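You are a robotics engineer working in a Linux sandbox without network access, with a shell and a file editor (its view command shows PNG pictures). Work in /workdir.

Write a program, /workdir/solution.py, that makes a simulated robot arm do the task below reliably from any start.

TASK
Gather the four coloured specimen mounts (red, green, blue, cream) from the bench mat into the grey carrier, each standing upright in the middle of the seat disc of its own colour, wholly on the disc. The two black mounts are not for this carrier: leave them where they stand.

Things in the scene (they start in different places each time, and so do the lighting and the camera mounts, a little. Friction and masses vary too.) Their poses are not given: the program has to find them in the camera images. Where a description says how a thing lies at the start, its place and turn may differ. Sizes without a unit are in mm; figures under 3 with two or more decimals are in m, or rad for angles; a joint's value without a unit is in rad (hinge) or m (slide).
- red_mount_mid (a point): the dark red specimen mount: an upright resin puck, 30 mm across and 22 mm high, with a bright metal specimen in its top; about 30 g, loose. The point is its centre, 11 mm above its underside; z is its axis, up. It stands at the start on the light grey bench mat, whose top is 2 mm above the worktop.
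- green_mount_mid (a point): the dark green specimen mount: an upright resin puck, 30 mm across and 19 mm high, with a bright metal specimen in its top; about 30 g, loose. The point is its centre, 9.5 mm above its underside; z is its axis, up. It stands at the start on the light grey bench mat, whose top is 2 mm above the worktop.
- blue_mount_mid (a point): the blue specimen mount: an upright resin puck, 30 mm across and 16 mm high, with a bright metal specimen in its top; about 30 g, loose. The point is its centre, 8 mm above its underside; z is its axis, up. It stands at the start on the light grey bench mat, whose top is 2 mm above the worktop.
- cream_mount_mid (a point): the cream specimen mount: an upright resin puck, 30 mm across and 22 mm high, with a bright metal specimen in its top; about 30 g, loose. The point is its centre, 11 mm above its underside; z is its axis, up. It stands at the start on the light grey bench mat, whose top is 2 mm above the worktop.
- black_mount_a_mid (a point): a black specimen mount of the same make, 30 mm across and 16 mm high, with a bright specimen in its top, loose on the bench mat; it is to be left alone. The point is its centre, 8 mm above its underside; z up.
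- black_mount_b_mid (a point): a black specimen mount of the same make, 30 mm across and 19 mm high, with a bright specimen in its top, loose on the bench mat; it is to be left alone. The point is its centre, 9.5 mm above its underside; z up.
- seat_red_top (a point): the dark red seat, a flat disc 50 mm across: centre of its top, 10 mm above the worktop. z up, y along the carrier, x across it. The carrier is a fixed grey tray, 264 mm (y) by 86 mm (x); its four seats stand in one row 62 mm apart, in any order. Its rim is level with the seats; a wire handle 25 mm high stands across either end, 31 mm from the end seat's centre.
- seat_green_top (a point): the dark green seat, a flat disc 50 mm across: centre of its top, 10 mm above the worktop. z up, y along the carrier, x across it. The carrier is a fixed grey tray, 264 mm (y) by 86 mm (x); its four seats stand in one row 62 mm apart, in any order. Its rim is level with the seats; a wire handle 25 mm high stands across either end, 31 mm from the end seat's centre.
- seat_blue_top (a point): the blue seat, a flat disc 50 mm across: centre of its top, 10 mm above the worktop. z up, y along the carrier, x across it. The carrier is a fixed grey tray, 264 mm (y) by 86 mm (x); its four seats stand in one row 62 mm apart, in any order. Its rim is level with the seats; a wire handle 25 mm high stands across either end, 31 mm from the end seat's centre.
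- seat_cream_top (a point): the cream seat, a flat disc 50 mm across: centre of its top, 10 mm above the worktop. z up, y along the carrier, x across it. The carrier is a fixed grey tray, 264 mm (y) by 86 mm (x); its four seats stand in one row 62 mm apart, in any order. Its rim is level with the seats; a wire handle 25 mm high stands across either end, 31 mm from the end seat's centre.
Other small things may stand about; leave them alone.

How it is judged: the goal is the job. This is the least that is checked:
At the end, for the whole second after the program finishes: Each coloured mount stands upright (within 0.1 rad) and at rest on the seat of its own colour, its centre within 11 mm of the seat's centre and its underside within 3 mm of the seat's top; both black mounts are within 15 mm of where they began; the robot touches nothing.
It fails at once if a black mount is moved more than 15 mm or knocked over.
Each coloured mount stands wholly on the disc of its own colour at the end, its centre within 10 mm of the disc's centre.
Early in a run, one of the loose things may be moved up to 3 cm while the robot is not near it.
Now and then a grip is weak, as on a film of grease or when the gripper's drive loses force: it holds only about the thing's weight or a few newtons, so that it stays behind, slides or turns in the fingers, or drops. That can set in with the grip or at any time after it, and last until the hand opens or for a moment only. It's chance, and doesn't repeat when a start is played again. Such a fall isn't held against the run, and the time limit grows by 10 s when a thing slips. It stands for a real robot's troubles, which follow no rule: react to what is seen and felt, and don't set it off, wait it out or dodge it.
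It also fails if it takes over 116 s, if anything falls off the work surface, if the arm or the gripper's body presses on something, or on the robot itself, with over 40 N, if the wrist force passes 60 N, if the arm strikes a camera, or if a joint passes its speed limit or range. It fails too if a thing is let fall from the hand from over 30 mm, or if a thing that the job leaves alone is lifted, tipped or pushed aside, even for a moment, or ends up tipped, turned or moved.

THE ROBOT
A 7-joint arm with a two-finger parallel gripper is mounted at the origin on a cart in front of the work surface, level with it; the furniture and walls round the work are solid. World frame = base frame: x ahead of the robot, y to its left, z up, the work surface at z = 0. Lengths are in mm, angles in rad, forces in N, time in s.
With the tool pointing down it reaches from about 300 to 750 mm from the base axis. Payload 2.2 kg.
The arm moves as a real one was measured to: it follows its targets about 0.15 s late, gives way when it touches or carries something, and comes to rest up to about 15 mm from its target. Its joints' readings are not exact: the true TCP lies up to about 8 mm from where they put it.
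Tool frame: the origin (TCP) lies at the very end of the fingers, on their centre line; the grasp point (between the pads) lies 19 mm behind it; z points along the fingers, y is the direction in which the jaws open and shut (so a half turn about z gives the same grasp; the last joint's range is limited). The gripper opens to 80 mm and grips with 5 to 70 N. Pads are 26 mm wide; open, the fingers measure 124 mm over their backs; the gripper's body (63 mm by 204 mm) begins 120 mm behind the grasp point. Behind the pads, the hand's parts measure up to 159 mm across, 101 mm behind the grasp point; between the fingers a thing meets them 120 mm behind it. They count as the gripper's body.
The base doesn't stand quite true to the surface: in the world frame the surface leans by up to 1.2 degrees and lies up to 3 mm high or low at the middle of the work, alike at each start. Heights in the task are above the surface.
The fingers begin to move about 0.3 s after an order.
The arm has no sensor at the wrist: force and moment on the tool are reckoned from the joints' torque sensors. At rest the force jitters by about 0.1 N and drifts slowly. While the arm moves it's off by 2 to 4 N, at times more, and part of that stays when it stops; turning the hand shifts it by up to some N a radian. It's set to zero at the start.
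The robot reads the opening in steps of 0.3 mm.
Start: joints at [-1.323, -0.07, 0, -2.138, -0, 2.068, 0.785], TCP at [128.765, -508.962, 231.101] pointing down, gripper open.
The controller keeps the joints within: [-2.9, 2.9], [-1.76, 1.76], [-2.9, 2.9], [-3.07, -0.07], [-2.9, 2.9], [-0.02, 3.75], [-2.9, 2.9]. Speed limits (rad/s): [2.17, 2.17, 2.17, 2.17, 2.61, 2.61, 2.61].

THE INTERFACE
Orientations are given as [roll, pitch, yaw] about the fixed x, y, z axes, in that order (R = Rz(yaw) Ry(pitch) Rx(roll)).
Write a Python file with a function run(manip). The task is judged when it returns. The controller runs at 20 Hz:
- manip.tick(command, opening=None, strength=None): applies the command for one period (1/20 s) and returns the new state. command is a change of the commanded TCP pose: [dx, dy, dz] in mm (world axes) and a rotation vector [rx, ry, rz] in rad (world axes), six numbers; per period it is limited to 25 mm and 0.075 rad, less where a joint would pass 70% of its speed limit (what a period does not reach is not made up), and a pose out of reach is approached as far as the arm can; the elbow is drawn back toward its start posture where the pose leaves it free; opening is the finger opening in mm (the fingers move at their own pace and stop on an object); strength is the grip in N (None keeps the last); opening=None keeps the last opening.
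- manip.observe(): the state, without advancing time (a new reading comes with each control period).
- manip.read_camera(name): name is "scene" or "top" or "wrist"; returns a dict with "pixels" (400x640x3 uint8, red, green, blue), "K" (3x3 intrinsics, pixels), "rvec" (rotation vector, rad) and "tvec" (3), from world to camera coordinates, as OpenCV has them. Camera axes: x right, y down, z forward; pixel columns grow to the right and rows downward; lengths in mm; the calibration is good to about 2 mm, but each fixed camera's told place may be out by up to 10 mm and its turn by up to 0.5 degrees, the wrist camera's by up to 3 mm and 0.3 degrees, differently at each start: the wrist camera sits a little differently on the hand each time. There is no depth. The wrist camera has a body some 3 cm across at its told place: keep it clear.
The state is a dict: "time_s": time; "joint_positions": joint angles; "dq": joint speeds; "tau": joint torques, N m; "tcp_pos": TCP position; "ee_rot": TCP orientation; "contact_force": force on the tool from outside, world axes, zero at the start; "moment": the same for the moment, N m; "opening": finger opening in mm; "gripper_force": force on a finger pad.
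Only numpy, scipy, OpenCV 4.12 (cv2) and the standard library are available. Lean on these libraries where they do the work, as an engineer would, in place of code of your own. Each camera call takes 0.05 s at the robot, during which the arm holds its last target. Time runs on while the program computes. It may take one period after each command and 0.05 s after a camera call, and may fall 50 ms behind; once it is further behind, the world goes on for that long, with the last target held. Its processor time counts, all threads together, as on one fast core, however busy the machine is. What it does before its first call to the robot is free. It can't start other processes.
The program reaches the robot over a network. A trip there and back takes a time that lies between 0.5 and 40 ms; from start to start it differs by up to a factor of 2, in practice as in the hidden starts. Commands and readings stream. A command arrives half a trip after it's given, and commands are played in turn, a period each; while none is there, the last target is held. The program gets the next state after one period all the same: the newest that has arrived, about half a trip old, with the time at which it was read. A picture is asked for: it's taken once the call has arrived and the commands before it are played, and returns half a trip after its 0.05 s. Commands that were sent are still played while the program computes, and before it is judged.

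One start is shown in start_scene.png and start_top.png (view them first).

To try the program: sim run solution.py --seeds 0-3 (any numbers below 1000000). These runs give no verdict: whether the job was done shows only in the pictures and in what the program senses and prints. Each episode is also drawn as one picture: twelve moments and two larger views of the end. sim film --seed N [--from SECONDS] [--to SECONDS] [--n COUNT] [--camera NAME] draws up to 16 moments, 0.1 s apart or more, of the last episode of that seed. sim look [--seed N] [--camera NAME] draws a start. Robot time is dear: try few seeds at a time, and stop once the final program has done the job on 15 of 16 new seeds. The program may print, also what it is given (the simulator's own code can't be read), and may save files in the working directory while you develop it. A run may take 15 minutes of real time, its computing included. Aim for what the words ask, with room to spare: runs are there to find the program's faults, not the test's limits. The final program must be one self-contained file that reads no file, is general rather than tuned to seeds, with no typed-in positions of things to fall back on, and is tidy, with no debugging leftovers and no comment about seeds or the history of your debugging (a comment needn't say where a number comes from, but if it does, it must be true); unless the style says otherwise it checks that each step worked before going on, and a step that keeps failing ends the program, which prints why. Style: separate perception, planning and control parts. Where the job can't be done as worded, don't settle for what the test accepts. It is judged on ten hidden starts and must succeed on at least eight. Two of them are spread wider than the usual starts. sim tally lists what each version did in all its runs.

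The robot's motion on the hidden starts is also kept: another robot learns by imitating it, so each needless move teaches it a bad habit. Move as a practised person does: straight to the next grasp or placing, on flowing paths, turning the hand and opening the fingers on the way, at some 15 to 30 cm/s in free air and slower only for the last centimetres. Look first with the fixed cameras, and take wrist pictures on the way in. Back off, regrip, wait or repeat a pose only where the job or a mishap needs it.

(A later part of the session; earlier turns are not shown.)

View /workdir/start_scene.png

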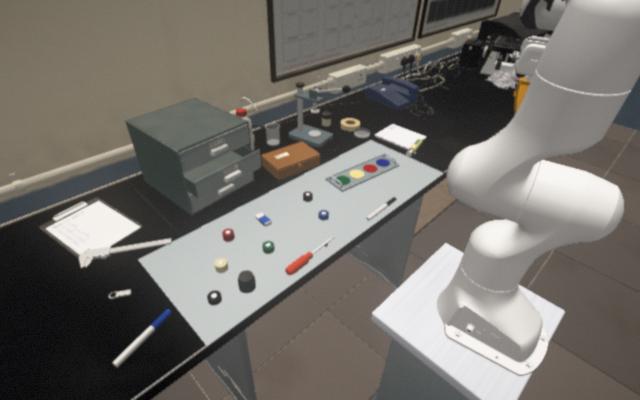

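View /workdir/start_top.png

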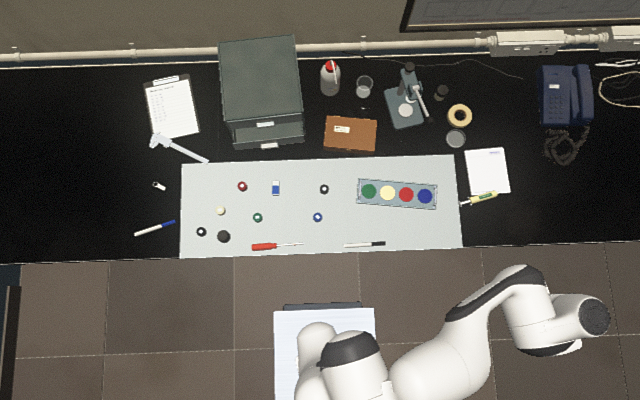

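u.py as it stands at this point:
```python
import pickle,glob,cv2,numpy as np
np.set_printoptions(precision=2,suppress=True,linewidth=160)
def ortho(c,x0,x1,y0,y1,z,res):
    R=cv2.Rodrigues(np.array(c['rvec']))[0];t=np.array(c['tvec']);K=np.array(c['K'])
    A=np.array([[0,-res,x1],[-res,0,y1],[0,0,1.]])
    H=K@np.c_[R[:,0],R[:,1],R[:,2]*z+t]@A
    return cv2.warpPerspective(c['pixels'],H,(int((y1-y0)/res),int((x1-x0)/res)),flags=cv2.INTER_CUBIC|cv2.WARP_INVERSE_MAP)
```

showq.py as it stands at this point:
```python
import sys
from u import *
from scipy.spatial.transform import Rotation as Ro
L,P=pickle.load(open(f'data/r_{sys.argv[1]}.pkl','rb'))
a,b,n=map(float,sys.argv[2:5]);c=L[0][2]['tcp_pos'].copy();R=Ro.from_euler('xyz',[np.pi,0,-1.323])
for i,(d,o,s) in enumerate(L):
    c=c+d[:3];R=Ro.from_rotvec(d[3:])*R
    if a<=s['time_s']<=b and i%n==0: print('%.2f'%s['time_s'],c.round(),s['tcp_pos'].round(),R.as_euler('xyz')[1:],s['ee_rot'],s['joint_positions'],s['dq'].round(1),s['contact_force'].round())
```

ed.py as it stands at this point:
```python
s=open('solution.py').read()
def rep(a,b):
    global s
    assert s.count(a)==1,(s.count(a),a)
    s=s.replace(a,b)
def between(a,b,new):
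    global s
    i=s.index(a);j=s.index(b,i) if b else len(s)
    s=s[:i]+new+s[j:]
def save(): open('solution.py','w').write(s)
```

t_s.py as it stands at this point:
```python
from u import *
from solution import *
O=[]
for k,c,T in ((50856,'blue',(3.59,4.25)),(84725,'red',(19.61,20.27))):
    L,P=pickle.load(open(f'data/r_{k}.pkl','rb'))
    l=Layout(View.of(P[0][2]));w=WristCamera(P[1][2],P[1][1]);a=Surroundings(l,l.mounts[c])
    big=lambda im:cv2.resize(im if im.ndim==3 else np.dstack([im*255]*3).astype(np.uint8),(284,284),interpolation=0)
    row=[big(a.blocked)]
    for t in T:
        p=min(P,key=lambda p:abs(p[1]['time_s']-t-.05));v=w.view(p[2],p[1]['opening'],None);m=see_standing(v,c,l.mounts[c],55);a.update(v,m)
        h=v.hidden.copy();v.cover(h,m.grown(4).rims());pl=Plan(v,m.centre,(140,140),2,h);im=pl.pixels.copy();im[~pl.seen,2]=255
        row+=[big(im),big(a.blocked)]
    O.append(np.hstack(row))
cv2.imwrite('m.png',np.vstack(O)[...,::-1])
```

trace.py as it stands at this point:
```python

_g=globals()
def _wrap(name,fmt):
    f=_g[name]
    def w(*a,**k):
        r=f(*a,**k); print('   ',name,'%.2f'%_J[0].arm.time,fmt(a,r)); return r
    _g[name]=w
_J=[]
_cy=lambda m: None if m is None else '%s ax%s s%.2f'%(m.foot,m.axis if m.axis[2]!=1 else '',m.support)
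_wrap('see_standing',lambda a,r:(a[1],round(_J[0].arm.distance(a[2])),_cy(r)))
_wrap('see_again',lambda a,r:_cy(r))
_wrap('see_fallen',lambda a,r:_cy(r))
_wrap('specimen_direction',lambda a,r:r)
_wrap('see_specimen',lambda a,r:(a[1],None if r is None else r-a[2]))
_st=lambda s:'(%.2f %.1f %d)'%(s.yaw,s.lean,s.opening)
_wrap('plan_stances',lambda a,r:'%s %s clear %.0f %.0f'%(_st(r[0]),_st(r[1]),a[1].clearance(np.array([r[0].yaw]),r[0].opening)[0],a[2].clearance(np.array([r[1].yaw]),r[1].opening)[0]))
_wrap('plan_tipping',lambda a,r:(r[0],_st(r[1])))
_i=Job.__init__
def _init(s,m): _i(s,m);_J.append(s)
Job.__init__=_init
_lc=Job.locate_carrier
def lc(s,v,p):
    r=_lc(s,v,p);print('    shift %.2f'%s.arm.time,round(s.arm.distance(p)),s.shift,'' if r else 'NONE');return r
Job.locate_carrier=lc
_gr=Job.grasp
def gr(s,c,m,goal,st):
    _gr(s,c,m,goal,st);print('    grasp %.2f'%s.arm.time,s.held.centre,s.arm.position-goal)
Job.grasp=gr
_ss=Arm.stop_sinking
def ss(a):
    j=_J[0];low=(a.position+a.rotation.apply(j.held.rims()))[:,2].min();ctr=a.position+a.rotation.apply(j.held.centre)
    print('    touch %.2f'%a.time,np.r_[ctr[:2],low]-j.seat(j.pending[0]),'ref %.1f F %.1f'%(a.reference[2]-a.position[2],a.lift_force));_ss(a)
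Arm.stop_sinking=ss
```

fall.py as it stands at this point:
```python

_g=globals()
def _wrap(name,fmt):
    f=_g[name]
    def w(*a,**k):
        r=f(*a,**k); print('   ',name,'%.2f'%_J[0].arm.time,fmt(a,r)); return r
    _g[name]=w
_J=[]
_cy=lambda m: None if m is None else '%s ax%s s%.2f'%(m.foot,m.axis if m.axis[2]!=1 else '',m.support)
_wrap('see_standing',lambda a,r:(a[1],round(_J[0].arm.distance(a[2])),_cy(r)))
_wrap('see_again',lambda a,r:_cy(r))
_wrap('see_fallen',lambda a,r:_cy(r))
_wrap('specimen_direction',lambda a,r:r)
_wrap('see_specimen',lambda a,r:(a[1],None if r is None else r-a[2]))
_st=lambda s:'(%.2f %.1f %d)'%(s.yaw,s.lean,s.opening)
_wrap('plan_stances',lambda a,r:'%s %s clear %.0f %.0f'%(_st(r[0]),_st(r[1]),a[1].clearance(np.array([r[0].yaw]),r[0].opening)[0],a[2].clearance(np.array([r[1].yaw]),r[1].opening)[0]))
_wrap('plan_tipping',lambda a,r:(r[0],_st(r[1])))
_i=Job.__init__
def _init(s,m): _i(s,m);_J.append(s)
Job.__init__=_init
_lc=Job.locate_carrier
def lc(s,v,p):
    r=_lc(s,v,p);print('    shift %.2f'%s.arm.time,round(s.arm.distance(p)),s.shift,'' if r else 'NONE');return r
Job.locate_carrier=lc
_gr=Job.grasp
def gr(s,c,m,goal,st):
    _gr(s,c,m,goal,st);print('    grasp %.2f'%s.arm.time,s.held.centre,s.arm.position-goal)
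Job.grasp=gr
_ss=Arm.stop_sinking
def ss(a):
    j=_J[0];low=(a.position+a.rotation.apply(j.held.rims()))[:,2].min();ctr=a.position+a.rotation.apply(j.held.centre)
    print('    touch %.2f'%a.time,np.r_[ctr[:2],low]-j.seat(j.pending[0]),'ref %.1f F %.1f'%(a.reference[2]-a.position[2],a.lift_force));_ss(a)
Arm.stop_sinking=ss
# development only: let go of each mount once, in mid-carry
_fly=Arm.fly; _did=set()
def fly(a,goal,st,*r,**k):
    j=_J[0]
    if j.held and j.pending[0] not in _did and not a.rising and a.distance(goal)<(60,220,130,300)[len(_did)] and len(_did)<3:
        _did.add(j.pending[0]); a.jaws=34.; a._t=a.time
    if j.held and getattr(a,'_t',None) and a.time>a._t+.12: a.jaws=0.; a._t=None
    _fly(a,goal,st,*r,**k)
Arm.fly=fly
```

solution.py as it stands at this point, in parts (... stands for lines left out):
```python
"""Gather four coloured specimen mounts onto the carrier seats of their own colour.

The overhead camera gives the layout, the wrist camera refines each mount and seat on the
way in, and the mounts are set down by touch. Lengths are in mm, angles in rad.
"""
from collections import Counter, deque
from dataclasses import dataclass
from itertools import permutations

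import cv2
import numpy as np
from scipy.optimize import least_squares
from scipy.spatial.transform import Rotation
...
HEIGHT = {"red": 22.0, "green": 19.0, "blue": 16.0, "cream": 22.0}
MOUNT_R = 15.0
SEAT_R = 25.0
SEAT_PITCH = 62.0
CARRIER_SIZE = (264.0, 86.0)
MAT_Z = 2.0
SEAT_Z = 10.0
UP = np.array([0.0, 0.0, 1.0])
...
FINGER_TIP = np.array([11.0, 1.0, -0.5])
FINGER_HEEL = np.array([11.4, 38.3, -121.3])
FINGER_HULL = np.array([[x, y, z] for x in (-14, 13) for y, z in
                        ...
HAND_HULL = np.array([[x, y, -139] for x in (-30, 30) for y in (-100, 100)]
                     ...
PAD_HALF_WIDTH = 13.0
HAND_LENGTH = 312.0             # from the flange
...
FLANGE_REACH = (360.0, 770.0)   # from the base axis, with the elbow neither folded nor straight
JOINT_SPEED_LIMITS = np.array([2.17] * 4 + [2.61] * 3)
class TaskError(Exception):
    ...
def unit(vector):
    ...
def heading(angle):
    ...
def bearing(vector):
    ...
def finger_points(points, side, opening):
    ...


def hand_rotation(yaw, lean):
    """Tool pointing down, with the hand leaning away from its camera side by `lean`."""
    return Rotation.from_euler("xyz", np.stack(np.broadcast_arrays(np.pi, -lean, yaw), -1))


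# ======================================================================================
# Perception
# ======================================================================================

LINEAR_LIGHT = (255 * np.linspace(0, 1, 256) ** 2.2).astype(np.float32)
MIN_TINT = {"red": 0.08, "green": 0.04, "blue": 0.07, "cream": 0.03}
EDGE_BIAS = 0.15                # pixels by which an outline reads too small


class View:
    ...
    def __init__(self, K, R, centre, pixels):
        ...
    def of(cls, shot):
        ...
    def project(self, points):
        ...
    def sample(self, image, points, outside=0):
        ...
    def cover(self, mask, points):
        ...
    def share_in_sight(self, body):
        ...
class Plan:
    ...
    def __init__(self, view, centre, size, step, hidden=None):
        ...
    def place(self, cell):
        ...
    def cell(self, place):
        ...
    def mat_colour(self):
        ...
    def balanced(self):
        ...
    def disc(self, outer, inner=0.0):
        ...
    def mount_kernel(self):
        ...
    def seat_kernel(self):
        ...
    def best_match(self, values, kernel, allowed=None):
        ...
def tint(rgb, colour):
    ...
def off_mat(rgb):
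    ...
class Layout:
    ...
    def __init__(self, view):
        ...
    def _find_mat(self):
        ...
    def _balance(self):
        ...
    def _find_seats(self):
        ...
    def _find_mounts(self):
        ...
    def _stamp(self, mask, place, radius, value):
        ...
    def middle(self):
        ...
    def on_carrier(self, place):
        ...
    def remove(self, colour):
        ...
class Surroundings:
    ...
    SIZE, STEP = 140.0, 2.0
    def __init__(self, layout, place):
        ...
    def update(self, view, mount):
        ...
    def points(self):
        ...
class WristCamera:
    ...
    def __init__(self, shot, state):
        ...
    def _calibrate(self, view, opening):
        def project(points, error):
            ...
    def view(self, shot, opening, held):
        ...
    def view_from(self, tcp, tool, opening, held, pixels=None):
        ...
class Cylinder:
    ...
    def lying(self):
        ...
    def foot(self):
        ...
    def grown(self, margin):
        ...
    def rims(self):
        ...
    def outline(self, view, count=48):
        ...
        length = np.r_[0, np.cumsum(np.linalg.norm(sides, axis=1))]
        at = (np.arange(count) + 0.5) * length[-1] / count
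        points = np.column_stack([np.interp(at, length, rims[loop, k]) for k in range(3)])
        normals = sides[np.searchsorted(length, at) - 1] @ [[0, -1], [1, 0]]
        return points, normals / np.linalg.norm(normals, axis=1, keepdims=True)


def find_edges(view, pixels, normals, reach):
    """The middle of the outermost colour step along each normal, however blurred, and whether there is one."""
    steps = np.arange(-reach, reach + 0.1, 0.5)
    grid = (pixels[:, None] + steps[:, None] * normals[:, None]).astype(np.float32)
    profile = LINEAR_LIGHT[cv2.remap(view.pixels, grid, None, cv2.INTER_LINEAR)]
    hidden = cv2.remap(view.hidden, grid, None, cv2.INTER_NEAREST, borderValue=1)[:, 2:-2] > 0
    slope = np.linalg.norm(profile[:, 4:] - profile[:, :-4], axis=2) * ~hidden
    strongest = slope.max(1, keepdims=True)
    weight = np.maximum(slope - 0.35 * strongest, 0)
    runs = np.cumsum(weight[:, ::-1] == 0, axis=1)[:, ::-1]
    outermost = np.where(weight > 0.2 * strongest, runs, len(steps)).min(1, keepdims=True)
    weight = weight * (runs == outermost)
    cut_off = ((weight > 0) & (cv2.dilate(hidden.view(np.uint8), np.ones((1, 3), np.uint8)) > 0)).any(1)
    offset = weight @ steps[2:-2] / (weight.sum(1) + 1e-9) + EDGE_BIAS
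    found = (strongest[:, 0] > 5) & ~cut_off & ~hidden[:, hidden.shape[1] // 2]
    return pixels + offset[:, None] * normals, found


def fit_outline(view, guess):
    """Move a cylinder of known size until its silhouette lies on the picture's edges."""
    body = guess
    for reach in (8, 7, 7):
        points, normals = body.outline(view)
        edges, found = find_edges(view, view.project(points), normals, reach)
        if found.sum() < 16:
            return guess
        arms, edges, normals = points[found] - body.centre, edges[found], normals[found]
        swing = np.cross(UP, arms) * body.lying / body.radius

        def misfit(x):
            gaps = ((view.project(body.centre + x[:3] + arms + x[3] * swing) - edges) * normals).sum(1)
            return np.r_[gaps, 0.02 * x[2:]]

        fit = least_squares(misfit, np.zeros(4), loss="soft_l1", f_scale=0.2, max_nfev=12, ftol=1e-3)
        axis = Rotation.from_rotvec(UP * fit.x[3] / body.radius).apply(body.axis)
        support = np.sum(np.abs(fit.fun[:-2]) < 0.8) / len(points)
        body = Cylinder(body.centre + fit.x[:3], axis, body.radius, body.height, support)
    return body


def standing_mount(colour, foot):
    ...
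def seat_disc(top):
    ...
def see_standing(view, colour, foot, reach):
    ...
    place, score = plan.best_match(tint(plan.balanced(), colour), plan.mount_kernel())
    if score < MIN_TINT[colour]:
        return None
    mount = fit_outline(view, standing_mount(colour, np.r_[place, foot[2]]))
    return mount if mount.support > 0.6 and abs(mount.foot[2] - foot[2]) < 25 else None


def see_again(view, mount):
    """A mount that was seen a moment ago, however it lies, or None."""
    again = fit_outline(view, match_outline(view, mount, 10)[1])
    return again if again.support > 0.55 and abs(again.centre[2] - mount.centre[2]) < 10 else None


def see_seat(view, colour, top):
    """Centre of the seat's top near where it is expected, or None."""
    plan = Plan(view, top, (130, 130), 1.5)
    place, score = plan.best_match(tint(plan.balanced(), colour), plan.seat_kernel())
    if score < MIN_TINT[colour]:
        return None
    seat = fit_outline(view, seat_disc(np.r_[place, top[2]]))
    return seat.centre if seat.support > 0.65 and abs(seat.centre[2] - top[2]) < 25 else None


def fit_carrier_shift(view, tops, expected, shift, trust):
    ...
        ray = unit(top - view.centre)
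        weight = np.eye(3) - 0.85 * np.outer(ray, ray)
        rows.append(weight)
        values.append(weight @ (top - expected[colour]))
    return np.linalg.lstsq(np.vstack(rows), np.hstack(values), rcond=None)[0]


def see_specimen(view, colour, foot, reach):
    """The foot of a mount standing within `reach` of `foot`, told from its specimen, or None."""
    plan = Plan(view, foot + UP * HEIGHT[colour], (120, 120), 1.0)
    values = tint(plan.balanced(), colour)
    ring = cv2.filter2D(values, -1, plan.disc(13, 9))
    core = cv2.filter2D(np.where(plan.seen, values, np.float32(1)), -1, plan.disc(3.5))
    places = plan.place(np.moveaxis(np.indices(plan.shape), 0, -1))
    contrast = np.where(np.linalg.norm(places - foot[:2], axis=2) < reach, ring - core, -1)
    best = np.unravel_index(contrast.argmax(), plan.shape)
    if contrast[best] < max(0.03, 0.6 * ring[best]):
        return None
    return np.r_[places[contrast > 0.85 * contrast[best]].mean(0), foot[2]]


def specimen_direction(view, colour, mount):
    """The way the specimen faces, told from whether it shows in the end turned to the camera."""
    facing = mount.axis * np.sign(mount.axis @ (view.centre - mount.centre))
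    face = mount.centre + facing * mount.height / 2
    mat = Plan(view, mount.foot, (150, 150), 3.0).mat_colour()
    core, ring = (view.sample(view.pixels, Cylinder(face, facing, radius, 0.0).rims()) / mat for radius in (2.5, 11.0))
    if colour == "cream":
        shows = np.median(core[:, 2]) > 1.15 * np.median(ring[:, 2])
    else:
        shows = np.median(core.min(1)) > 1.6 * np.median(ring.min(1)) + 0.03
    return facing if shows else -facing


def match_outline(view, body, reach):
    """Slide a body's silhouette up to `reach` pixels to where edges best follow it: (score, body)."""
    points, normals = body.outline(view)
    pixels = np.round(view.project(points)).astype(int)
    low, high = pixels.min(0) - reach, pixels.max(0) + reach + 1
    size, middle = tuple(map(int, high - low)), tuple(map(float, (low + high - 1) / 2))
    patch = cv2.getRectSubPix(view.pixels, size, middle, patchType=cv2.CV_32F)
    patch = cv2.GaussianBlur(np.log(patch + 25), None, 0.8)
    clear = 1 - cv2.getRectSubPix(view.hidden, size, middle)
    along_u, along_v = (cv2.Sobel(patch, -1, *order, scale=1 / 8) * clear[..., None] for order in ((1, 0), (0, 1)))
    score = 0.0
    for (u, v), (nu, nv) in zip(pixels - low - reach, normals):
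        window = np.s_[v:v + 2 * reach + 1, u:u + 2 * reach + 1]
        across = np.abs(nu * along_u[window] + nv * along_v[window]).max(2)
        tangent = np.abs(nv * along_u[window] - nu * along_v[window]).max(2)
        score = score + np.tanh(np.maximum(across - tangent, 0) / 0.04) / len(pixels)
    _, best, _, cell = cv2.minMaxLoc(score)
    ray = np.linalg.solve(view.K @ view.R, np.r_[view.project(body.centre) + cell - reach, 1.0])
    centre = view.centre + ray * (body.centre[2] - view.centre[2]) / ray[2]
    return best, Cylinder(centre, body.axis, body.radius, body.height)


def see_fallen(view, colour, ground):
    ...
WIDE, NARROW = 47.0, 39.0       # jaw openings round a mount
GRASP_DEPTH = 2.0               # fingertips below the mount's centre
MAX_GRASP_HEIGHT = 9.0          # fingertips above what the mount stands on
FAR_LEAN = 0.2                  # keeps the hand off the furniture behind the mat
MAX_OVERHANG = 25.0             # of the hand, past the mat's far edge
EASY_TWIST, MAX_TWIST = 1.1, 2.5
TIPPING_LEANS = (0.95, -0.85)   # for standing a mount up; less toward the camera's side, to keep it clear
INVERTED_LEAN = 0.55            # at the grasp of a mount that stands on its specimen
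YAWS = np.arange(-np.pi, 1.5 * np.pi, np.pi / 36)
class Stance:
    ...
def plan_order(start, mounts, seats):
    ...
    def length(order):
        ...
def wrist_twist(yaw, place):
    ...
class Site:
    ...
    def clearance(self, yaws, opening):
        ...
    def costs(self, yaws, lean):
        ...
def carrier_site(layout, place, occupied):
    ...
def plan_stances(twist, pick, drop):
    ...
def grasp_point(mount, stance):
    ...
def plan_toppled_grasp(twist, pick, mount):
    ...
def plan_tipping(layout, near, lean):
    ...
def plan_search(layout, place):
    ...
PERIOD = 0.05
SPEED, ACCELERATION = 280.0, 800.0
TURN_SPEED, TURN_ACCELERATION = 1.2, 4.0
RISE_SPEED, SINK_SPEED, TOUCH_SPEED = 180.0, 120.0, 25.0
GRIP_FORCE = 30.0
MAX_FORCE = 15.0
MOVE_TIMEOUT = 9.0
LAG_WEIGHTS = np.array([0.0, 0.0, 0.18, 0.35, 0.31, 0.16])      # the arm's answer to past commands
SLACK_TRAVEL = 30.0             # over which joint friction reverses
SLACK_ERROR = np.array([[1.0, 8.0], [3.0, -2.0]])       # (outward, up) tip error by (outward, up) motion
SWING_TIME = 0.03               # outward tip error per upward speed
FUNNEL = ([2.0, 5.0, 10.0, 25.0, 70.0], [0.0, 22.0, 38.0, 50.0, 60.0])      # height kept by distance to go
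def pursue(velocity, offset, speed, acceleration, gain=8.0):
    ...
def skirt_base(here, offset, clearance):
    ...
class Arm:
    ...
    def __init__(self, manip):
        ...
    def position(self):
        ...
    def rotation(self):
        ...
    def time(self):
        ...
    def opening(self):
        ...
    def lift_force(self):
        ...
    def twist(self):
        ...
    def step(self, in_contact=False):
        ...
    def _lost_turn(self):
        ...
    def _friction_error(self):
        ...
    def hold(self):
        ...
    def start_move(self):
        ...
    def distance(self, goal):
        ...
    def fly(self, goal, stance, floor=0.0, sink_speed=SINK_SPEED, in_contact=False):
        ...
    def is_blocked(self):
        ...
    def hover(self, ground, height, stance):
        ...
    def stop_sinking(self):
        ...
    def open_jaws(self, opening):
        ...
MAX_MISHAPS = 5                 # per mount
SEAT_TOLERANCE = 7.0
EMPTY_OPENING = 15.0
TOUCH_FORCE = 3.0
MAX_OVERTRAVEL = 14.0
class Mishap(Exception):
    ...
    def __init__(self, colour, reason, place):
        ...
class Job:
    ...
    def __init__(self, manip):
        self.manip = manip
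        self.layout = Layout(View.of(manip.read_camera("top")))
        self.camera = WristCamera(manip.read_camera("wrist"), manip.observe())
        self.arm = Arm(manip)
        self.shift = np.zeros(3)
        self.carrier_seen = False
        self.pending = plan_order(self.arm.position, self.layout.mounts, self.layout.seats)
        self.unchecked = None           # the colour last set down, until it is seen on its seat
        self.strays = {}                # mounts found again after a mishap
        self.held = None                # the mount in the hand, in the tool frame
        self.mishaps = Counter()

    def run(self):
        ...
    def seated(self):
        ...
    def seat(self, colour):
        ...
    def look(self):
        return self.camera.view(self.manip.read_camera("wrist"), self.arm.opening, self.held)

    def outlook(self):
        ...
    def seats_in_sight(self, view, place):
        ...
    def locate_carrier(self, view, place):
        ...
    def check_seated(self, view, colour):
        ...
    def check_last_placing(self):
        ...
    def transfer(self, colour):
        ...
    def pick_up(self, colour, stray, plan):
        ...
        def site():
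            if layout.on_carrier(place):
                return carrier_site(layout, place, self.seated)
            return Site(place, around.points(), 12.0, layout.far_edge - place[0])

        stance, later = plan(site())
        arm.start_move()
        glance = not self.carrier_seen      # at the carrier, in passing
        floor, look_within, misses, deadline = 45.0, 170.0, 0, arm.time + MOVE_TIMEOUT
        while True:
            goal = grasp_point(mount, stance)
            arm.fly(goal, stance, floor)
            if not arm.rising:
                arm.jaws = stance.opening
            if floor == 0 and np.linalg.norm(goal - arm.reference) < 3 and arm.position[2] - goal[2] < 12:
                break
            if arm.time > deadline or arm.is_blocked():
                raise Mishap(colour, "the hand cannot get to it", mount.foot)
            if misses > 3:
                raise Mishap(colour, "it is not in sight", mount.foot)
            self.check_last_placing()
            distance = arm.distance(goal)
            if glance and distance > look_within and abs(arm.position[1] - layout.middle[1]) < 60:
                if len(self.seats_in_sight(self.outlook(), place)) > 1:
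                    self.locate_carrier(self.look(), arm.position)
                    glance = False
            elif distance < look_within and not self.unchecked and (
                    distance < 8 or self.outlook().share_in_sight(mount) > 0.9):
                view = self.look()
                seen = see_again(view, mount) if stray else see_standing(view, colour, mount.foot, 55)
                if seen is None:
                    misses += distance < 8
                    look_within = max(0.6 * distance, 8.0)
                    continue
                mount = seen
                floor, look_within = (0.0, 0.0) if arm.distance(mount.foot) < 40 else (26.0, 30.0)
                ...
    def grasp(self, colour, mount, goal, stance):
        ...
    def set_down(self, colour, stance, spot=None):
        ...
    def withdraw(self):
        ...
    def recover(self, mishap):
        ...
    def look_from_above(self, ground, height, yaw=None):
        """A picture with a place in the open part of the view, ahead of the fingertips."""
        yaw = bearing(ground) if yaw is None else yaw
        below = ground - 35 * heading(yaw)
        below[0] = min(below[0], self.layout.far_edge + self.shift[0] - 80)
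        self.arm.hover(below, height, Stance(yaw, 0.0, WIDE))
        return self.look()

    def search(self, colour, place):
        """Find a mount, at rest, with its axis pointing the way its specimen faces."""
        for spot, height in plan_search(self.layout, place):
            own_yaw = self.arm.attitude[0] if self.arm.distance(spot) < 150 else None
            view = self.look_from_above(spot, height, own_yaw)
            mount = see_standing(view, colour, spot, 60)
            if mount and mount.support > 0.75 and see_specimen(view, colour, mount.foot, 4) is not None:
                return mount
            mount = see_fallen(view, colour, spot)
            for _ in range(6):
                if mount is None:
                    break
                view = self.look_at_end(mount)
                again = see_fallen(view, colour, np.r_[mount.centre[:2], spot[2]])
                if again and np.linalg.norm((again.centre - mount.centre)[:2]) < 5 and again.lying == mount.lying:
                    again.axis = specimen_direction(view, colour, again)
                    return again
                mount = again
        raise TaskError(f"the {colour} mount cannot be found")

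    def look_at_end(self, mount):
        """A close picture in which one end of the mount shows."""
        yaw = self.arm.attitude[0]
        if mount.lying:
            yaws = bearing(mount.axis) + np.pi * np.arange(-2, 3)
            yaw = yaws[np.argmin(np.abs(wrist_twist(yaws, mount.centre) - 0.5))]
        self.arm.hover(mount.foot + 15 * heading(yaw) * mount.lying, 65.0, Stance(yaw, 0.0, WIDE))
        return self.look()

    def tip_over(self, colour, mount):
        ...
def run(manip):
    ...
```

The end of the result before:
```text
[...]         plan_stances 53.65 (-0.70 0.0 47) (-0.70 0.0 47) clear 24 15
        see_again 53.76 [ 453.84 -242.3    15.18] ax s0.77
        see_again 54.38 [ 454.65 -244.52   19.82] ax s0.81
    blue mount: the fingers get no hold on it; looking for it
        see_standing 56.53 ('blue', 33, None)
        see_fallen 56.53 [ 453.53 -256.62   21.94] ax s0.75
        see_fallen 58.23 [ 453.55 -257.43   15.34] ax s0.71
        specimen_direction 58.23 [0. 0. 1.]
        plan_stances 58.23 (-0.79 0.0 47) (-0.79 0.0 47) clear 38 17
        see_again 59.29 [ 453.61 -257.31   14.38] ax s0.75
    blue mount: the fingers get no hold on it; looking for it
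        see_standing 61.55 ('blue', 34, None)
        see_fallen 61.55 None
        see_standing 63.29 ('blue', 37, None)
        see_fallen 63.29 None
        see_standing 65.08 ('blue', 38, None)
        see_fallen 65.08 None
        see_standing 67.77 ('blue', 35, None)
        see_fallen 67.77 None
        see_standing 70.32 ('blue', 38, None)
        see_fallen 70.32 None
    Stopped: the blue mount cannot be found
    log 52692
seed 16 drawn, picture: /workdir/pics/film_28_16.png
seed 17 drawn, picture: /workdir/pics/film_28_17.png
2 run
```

```bash
cd /workdir; cat > pics.py <<'E'
import sys
from u import *
I=[]
for a in sys.argv[1:]:
    k,T=a.split(':');L,P=pickle.load(open(f'data/r_{k}.pkl','rb'))
    for t in map(float,T.split(',')):
        p=min(P,key=lambda p:abs(p[1]['time_s']-t-.05));im=cv2.resize(p[2]['pixels'][70:330,160:480],None,fx=1.5,fy=1.5,interpolation=cv2.INTER_CUBIC)
        I.append(cv2.putText(im,'%s %.2f'%(k,t),(5,20),0,.7,(255,0,255),2))
while len(I)%4:I.append(0*I[0])
cv2.imwrite('m.png',np.vstack([np.hstack(I[i:i+4]) for i in range(0,len(I),4)])[...,::-1])
E
python3 pics.py 46310:9.44,11.28,13.18 52692:7.12,8.68,13.8,22.31,24.32,53.65,54.38,56.53,58.23,59.29,61.55,63.29,36.08; python3 showq.py 52692 25 30 6
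```

View /workdir/m.png

```text
25.03 [ 542. -148.   76.] [ 547. -150.   70.] [-0.   -0.92] [ 3.14 -0.02 -0.94] [-0.22  0.26 -0.04 -2.17 -0.01  2.44  1.47] [-0. -0. -0.  0.  0. -0. -0.] [0. 0. 1.]
25.33 [ 536. -149.   85.] [ 547. -151.   75.] [-0.04 -0.67] [ 3.14 -0.02 -0.86] [-0.23  0.25 -0.04 -2.17 -0.01  2.44  1.39] [-0.  -0.1  0.  -0.1  0.  -0.  -0.7] [0. 0. 1.]
25.63 [ 535. -151.   86.] [ 536. -148.   81.] [-0.09 -0.32] [-3.14 -0.03 -0.56] [-0.25  0.2  -0.02 -2.22 -0.01  2.46  1.09] [-0.1 -0.1  0.1 -0.2 -0.   0.2 -1.2] [-0. -0. -0.]
25.93 [ 540. -151.   85.] [ 536. -154.   80.] [-0.13 -0.01] [ 3.14 -0.08 -0.23] [-0.29  0.18  0.01 -2.27 -0.01  2.53  0.74] [-0.2 -0.   0.1 -0.1  0.1  0.2 -1.2] [-1. -1.  1.]
26.23 [ 540. -149.   86.] [ 540. -152.   79.] [-0.17  0.27] [-3.14 -0.12  0.08] [-0.34  0.18  0.05 -2.29  0.07  2.58  0.36] [-0.2 -0.   0.1 -0.1  0.3  0.1 -1.2] [-1. -1.  1.]
26.53 [ 541. -149.   84.] [ 540. -152.   81.] [-0.21  0.54] [-3.13 -0.16  0.35] [-0.4   0.17  0.09 -2.31  0.18  2.59 -0.02] [-0.2  0.   0.1 -0.   0.4 -0.  -1.3] [ 0. -1.  0.]
26.83 [ 541. -147.   80.] [ 541. -154.   82.] [-0.25  0.82] [ 3.13 -0.21  0.62] [-0.45  0.17  0.12 -2.31  0.28  2.59 -0.39] [-0.2  0.   0.1  0.   0.3 -0.  -1.2] [ 1. -1.  1.]
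27.13 [ 544. -146.   77.] [ 537. -152.   78.] [-0.29  1.12] [ 3.13 -0.24  0.91] [-0.5   0.19  0.15 -2.28  0.34  2.53 -0.75] [-0.2  0.2  0.1  0.2  0.1 -0.3 -1.1] [-0. -1.  0.]
27.43 [ 544. -146.   74.] [ 541. -151.   75.] [-0.34  1.45] [ 3.13 -0.28  1.22] [-0.55  0.26  0.17 -2.17  0.35  2.4  -1.08] [-0.1  0.3  0.1  0.4  0.  -0.5 -1.1] [-0. -2.  0.]
27.73 [ 542. -149.   71.] [ 544. -147.   74.] [-0.39  1.8 ] [ 3.13 -0.34  1.55] [-0.58  0.34  0.19 -2.04  0.32  2.23 -1.38] [-0.1  0.3  0.1  0.5 -0.3 -0.6 -0.9] [ 0. -2.  1.]
28.03 [ 540. -153.   68.] [ 542. -148.   71.] [-0.44  2.16] [ 3.13 -0.38  1.91] [-0.59  0.45  0.2  -1.87  0.23  2.05 -1.64] [ 0.   0.4  0.1  0.6 -0.4 -0.6 -0.8] [ 1. -2.  1.]
28.33 [ 540. -155.   62.] [ 542. -149.   66.] [-0.49  2.52] [ 3.13 -0.43  2.27] [-0.58  0.57  0.23 -1.68  0.1   1.87 -1.88] [ 0.1  0.4  0.1  0.6 -0.4 -0.6 -0.8] [ 1. -2.  2.]
28.63 [ 542. -159.   48.] [ 543. -148.   56.] [-0.53  2.82] [ 3.13 -0.48  2.62] [-0.51  0.69  0.24 -1.51 -0.03  1.72 -2.11] [ 0.3  0.4  0.   0.5 -0.4 -0.4 -0.7] [ 1. -1.  1.]
28.93 [ 539. -161.   26.] [ 544. -151.   33.] [-0.55  2.94] [ 3.13 -0.51  2.86] [-0.45  0.79  0.23 -1.41 -0.13  1.66 -2.27] [ 0.2  0.2 -0.1  0.2 -0.2 -0.  -0.4] [ 2. -1.  1.]
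29.23 [ 537. -159.   25.] [ 541. -154.   19.] [-0.55  2.97] [ 3.12 -0.53  2.94] [-0.42  0.82  0.2  -1.39 -0.14  1.66 -2.34] [ 0.1 -0.  -0.1  0.  -0.  -0.  -0.1] [ 2. -1.  1.]
29.53 [ 536. -156.   25.] [ 541. -155.   20.] [-0.55  2.97] [ 3.13 -0.53  2.96] [-0.39  0.82  0.17 -1.39 -0.14  1.66 -2.35] [ 0.1 -0.  -0.1  0.  -0.  -0.  -0. ] [ 2. -1.  1.]
29.83 [ 524. -149.   47.] [ 540. -155.   21.] [-0.55  2.97] [-3.14 -0.53  2.96] [-0.37  0.81  0.16 -1.39 -0.14  1.66 -2.36] [ 0.1 -0.1 -0.1 -0.   0.  -0.1 -0. ] [ 2. -2.  0.]
```

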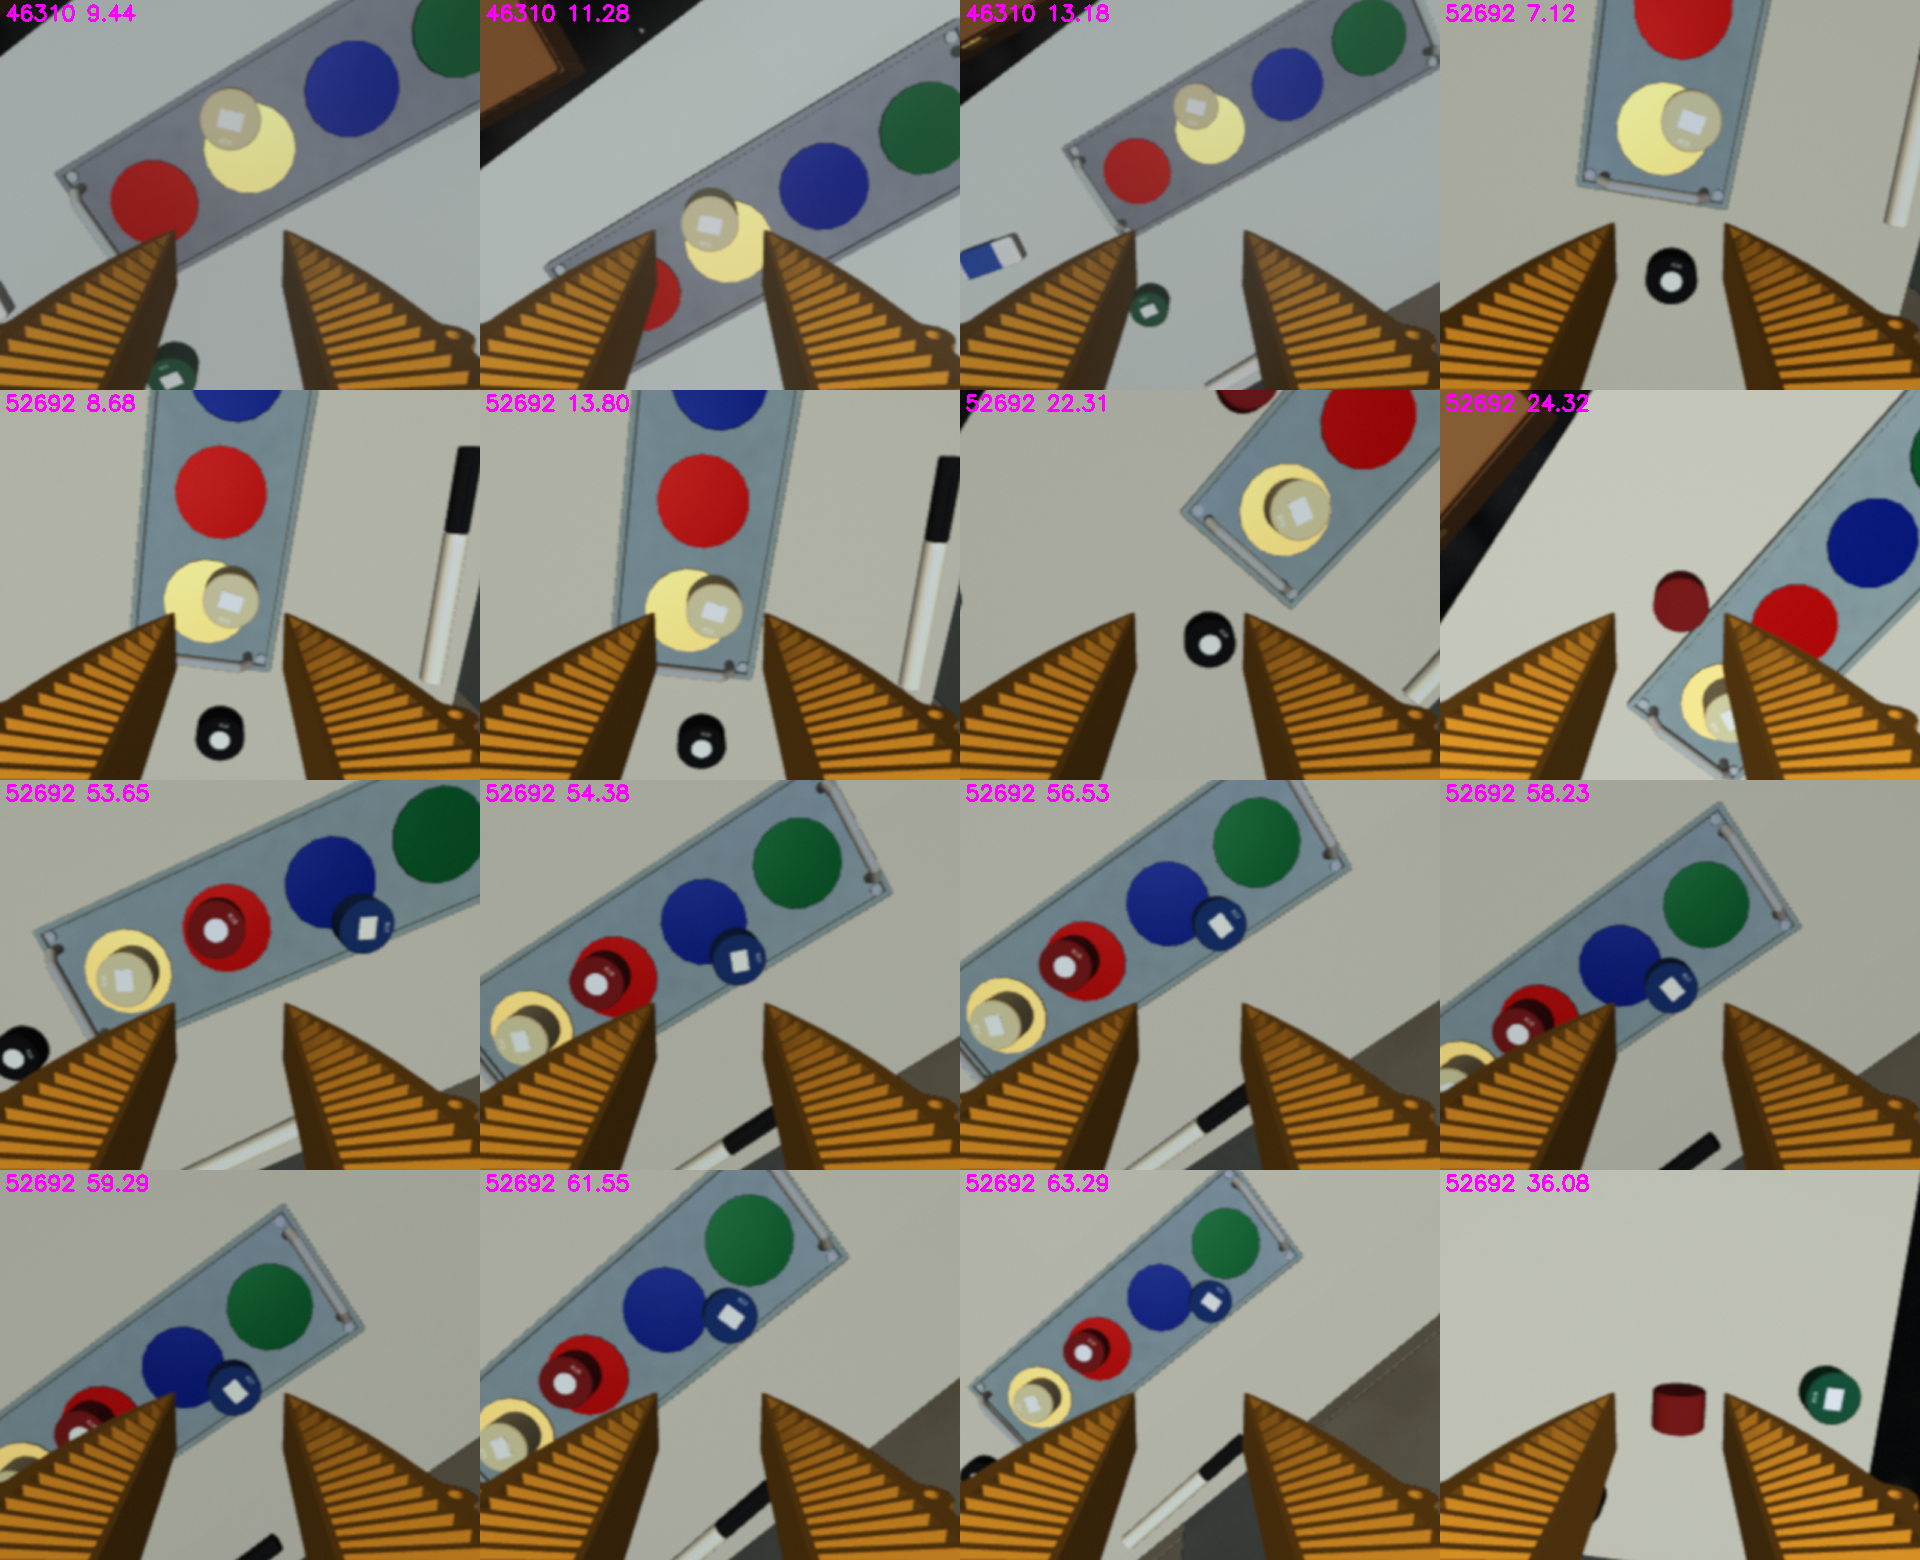

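```bash
cd /workdir; python3 - <<'E'
from ed import *
rep('''def find_edges(view, pixels, normals, reach):
    """The middle of the outermost colour step along each normal, however blurred, and whether there is one."""''',
'''def find_edges(view, pixels, normals, reach, cluttered):
    """The middle of a colour step along each normal, however blurred, and whether there is one.

    On the bare mat the outermost step is the silhouette; among other edges it is the nearest.
    """''')
between("    strongest = slope.max(1, keepdims=True)","    cut_off =",'''    if cluttered:
        slope = slope * np.exp(-(steps[2:-2] / reach * 1.5) ** 2)
    strongest = slope.max(1, keepdims=True)
    weight = np.maximum(slope - 0.35 * strongest, 0)
    runs = np.cumsum(weight[:, ::-1] == 0, axis=1)[:, ::-1]
    chosen = np.where(weight > (0.64 if cluttered else 0.2) * strongest, runs, len(steps)).min(1, keepdims=True)
    weight = weight * (runs == chosen)
''')
rep("def fit_outline(view, guess):","def fit_outline(view, guess, cluttered=False):")
rep("for reach in (8, 7, 7):","for reach in (5, 4, 4) if cluttered else (8, 7, 7):")
rep("normals, reach)\n        if","normals, reach, cluttered)\n        if")
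between("def see_again(","def see_seat(",'''def see_again(view, mount):
    """A mount that was seen a moment ago, however it lies, or None."""
    again = fit_outline(view, match_outlines(view, [mount], 10)[0][1], cluttered=True)
    return again if again.support > 0.55 and abs(again.centre[2] - mount.centre[2]) < 12 else None


''')
between("def see_specimen(","def specimen_direction",'''def see_specimen(view, colour, foot, reach):
    """The foot of a mount standing within `reach` of `foot`, told from its specimen, or None.

    The specimen is a colourless, pale spot with the mount's colour on every side.
    """
    plan = Plan(view, foot + UP * HEIGHT[colour], (2 * reach + 90,) * 2, 1.0)
    rgb = plan.balanced()
    values, paleness = tint(rgb, colour), rgb.min(2)
    ring, core = plan.disc(13, 9), plan.disc(3.5)
    rows, columns = np.indices(ring.shape) - len(ring) // 2
    quarters = [ring * (rows * a >= 0) * (columns * b >= 0) for a in (-1, 1) for b in (-1, 1)]
    around = np.min([cv2.filter2D(values, -1, q / q.sum()) for q in quarters], axis=0)
    contrast = around - cv2.filter2D(np.where(plan.seen, values, np.float32(1)), -1, core)
    places = plan.place(np.moveaxis(np.indices(plan.shape), 0, -1))
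    contrast *= ((np.linalg.norm(places - foot[:2], axis=2) < reach) & (contrast > 0.5 * around)
                 & (cv2.filter2D(paleness, -1, core - 1.04 * ring) > 0))
    best = np.unravel_index(contrast.argmax(), plan.shape)
    if contrast[best] < MIN_TINT[colour]:
        return None
    peak = (contrast > 0.7 * contrast[best]) & (np.linalg.norm(places - places[best], axis=2) < 8)
    return np.r_[places[peak].mean(0), foot[2]]


''')
between("def match_outline(","# ======================================================================================\n# Planning",'''def match_outlines(view, bodies, reach):
    """Slide each body's silhouette up to `reach` pixels to where edges best follow it: (score, body)."""
    outlines = [body.outline(view) for body in bodies]
    pixels = np.round([view.project(points) for points, _ in outlines]).astype(int)
    low, high = pixels.min((0, 1)) - reach, pixels.max((0, 1)) + reach + 1
    size, middle = tuple(map(int, high - low)), tuple(map(float, (low + high - 1) / 2))
    patch = cv2.getRectSubPix(view.pixels, size, middle, patchType=cv2.CV_32F)
    patch = cv2.GaussianBlur(np.log(patch + 25), None, 0.8)
    clear = 1 - cv2.getRectSubPix(view.hidden, size, middle)
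    slopes = np.array([cv2.Sobel(patch, -1, *order, scale=1 / 8) for order in ((1, 0), (0, 1))])
    slope = np.take_along_axis(slopes, (slopes ** 2).sum(0).argmax(2)[None, ..., None], 3)[..., 0] * clear
    bins = 16
    across = np.abs(np.tensordot([heading(a)[:2] for a in np.arange(bins) * np.pi / bins], slope, 1))
    follows = np.tanh(np.maximum(across - 1.5 * np.roll(across, bins // 2, axis=0), 0) / 0.03)
    matches = []
    for body, starts, (_, normals) in zip(bodies, pixels - low - reach, outlines):
        directions = np.round(bearing(normals.T) / np.pi * bins).astype(int) % bins
        score = np.mean([follows[d, v:v + 2 * reach + 1, u:u + 2 * reach + 1]
                         for (u, v), d in zip(starts, directions)], axis=0)
        _, best, _, cell = cv2.minMaxLoc(score)
        ray = np.linalg.solve(view.K @ view.R, np.r_[view.project(body.centre) + cell - reach, 1.0])
        matches.append((best, replace(body, centre=view.centre + ray * (body.centre[2] - view.centre[2]) / ray[2])))
    return matches


def see_stray(view, colour, ground):
    """A mount anywhere in the picture, at about the level of `ground`, or None.

    Its axis points up only if its specimen shows on top.
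    """
    foot = see_specimen(view, colour, ground + 3 * UP, 80)
    mount = None if foot is None else see_again(view, standing_mount(colour, foot))
    if mount:
        return mount
    plan = Plan(view, ground + UP * 18, (500, 500), 2.5)
    mat = plan.mat_colour()
    blobs = cv2.filter2D(tint(plan.balanced(), colour), -1, plan.disc(12))
    matches = []
    for _ in range(6):
        _, strength, _, (column, row) = cv2.minMaxLoc(blobs)
        if strength < MIN_TINT[colour]:
            break
        cv2.circle(blobs, (column, row), int(32 / plan.step), 0, -1)
        foot = np.r_[plan.place((row, column)), ground[2] + 3]
        lying = [Cylinder(foot + UP * MOUNT_R, heading(a), MOUNT_R, HEIGHT[colour]) for a in np.arange(12) * np.pi / 12]
        matches += match_outlines(view, [standing_mount(colour, foot)] + lying, 36)

    def has_colour(body):
        inside = (view.sample(view.pixels, body.grown(-4).rims()) / mat).astype(np.float32)
        return np.percentile(tint(inside[None], colour), 30) > 0.5 * MIN_TINT[colour]

    guesses = [body for _, body in sorted(matches, key=lambda match: -match[0]) if has_colour(body)][:5]
    found = [fit_outline(view, guess, cluttered=True) for guess in guesses]
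    mount = max((m for m in found if m.support > 0.65 and -10 < m.foot[2] - ground[2] < 20),
                key=lambda m: m.support, default=None)
    return mount and replace(mount, axis=specimen_direction(view, colour, mount))


''')
rep("import dataclass","import dataclass, replace")
between("    def search(self","    def look_at_end",'''    def search(self, colour, place):
        """Find a mount, at rest, with its axis pointing the way its specimen faces."""
        for spot, height in plan_search(self.layout, place):
            own_yaw = self.arm.attitude[0] if self.arm.distance(spot) < 150 else None
            mount = see_stray(self.look_from_above(spot, height, own_yaw), colour, spot)
            for _ in range(6):
                if mount is None:
                    break
                if mount.axis[2] > 0.5:
                    return self.on_its_support(mount)
                before, mount = mount, see_stray(self.look_at_end(mount), colour, np.r_[mount.centre[:2], spot[2]])
                if mount and mount.lying == before.lying and np.linalg.norm((mount.centre - before.centre)[:2]) < 5:
                    return self.on_its_support(mount)
        raise TaskError(f"the {colour} mount cannot be found")

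    def on_its_support(self, mount):
        """On the carrier, the carrier's level tells a mount's height better than its outline does."""
        if not self.layout.on_carrier(mount.centre - self.shift):
            return mount
        ray = mount.centre - self.last_view.centre
        return replace(mount, centre=mount.centre + ray * (SEAT_Z + self.shift[2] - 1 - mount.foot[2]) / ray[2])

''')
rep('''        return self.camera.view(self.manip.read_camera("wrist"), self.arm.opening, self.held)
''','''        self.last_view = self.camera.view(self.manip.read_camera("wrist"), self.arm.opening, self.held)
        return self.last_view
''')
rep("        self.mishaps = Counter()\n","        self.last_view = None\n        self.mishaps = Counter()\n")
rep("                mount = seen\n","                mount = self.on_its_support(seen)\n")
rep("            if misses > 3:\n","            if misses > 2:\n")
save()
t=open('trace.py').read().replace('see_fallen','see_stray');open('trace.py','w').write(t)
f=open('fall.py').read();open('fall_tail.py','w').write(f[f.index('# development only'):])
E
cat > t_st.py <<'E'
from u import *
from solution import *
import time
for k,c,T,g in ((46310,'cream',(9.44,11.28,13.18,14.97,17.29,20.02,22.5),[530,-190,1]),(52692,'cream',(7.12,8.68,10.72,12.73,13.8),[480,-100,1]),(52692,'red',(22.31,24.32),[520,-80,3]),(52692,'red',(34.43,36.08,41.29),[520,40,3]),(52692,'blue',(53.65,54.38,56.53,58.23,59.29,61.55,63.29,65.08),[470,-230,4]),(79314,'green',(10.46,11.94),[430,-110,3]),(52692,'green',(7.12,22.31,34.43,63.29),[500,-60,3])):
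    L,P=pickle.load(open(f'data/r_{k}.pkl','rb'));w=WristCamera(P[1][2],P[1][1])
    for t in T:
        p=min(P,key=lambda p:abs(p[1]['time_s']-t-.05));v=w.view(p[2],p[1]['opening'],None)
        t0=time.process_time();m=see_stray(v,c,np.array(g,float));t0=time.process_time()-t0
        m2=see_stray(v,c,np.array(g,float)+[0,130,0])
        print(k,c,t,m and (m.foot,m.axis,round(m.support,2)),'%.2fs'%t0,'|',m2 and (m2.foot,m2.axis,round(m2.support,2)))
E
python3 t_st.py | sed 's/np.float64//g; s/array//g'
```

```text
46310 cream 9.44 (([ 551.65, -201.65,   10.3 ]), ([0., 0., 1.]), (0.96)) 0.06s | (([ 551.67, -201.64,   10.34]), ([0., 0., 1.]), (0.96))
46310 cream 11.28 (([ 552.4 , -202.26,   12.38]), ([0., 0., 1.]), (0.92)) 0.06s | (([ 552.41, -202.26,   12.42]), ([0., 0., 1.]), (0.94))
46310 cream 13.18 (([ 551.17, -203.17,   11.79]), ([0., 0., 1.]), (0.96)) 0.06s | (([ 551.17, -203.18,   11.78]), ([0., 0., 1.]), (0.96))
46310 cream 14.97 (([ 552.34, -202.71,   12.44]), ([0., 0., 1.]), (0.96)) 0.07s | (([ 552.31, -202.7 ,   12.39]), ([0., 0., 1.]), (0.96))
46310 cream 17.29 (([ 551.17, -203.66,    8.31]), ([0., 0., 1.]), (0.94)) 0.04s | (([ 551.18, -203.64,    8.26]), ([0., 0., 1.]), (0.94))
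46310 cream 20.02 (([ 551.58, -206.51,    8.99]), ([0., 0., 1.]), (0.96)) 0.04s | (([ 551.57, -206.47,    9.02]), ([0., 0., 1.]), (0.96))
46310 cream 22.5 (([ 552.51, -202.67,   13.2 ]), ([0., 0., 1.]), (0.92)) 0.05s | (([ 552.56, -202.74,   13.37]), ([0., 0., 1.]), (0.92))
52692 cream 7.12 (([ 474.23, -121.76,    8.41]), ([0., 0., 1.]), (0.96)) 0.04s | (([ 474.21, -121.75,    8.5 ]), ([0., 0., 1.]), (0.96))
52692 cream 8.68 (([ 474.38, -122.09,    8.97]), ([0., 0., 1.]), (0.94)) 0.04s | (([ 474.39, -122.07,    8.89]), ([0., 0., 1.]), (0.94))
52692 cream 10.72 (([ 473.94, -123.  ,    7.88]), ([0., 0., 1.]), (0.96)) 0.04s | (([ 473.92, -123.  ,    7.81]), ([0., 0., 1.]), (0.96))
52692 cream 12.73 (([ 474.32, -122.36,    9.  ]), ([0., 0., 1.]), (0.96)) 0.04s | (([ 474.31, -122.36,    9.  ]), ([0., 0., 1.]), (0.96))
52692 cream 13.8 (([ 474.28, -122.19,    8.51]), ([0., 0., 1.]), (0.96)) 0.04s | (([ 474.28, -122.19,    8.51]), ([0., 0., 1.]), (0.96))
52692 red 22.31 (([ 545.29, -150.85,    5.55]), ([-0., -0., -1.]), (1.0)) 0.17s | (([ 545.29, -150.85,    5.55]), ([-0., -0., -1.]), (1.0))
52692 red 24.32 (([ 546.2 , -152.29,    6.64]), ([-0., -0., -1.]), (0.96)) 0.15s | (([ 546.2 , -152.29,    6.64]), ([-0., -0., -1.]), (0.96))
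52692 red 34.43 (([531.4 ,  32.3 ,   5.09]), ([ 0.01, -1.  , -0.  ]), (1.0)) 0.19s | (([531.4 ,  32.3 ,   5.09]), ([ 0.01, -1.  , -0.  ]), (1.0))
52692 red 36.08 (([531.24,  32.18,   4.57]), ([ 0., -1., -0.]), (1.0)) 0.17s | (([531.24,  32.18,   4.57]), ([ 0., -1., -0.]), (1.0))
52692 red 41.29 (([530.88,  48.61,   5.76]), ([0., 0., 1.]), (1.0)) 0.04s | (([530.88,  48.6 ,   5.75]), ([0., 0., 1.]), (1.0))
52692 blue 53.65 (([ 453.99, -242.32,   15.2 ]), ([0., 0., 1.]), (1.0)) 0.04s | (([ 453.97, -242.31,   15.15]), ([0., 0., 1.]), (1.0))
52692 blue 54.38 (([ 454.67, -244.53,   19.96]), ([0., 0., 1.]), (1.0)) 0.20s | (([ 454.67, -244.53,   19.96]), ([0., 0., 1.]), (1.0))
52692 blue 56.53 (([ 453.43, -256.69,   20.73]), ([0., 0., 1.]), (1.0)) 0.20s | (([ 453.43, -256.69,   20.73]), ([0., 0., 1.]), (1.0))
52692 blue 58.23 (([ 453.57, -257.52,   15.5 ]), ([0., 0., 1.]), (0.96)) 0.04s | (([ 453.6 , -257.52,   15.59]), ([0., 0., 1.]), (0.98))
52692 blue 59.29 (([ 453.58, -257.38,   14.31]), ([0., 0., 1.]), (0.92)) 0.04s | (([ 453.65, -257.41,   14.59]), ([0., 0., 1.]), (0.92))
52692 blue 61.55 (([ 452.76, -265.91,   17.88]), ([0., 0., 1.]), (0.94)) 0.04s | (([ 452.76, -265.91,   17.88]), ([0., 0., 1.]), (0.96))
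52692 blue 63.29 None 0.20s | None
52692 blue 65.08 (([ 452.33, -268.67,   21.67]), ([0., 0., 1.]), (1.0)) 0.20s | (([ 452.33, -268.66,   21.65]), ([0., 0., 1.]), (1.0))
79314 green 10.46 (([ 425.53, -117.39,    3.2 ]), ([-0.07, -1.  , -0.  ]), (1.0)) 0.24s | (([ 425.53, -117.39,    3.2 ]), ([-0.07, -1.  , -0.  ]), (1.0))
79314 green 11.94 (([ 425.4 , -117.6 ,    1.14]), ([0.07, 1.  , 0.  ]), (1.0)) 0.23s | (([ 425.4 , -117.6 ,    1.14]), ([0.07, 1.  , 0.  ]), (1.0))
52692 green 7.12 None 0.04s | None
52692 green 22.31 (([614.85,  45.37,   4.16]), ([0., 0., 1.]), (1.0)) 0.11s | (([614.85,  45.37,   4.16]), ([0., 0., 1.]), (1.0))
52692 green 34.43 (([614.94,  43.77,   5.43]), ([0., 0., 1.]), (1.0)) 0.11s | (([614.94,  43.77,   5.43]), ([0., 0., 1.]), (1.0))
52692 green 63.29 (([614.45,  43.11,   1.77]), ([0., 0., 1.]), (1.0)) 0.16s | (([614.45,  43.11,   1.77]), ([0., 0., 1.]), (1.0))
```

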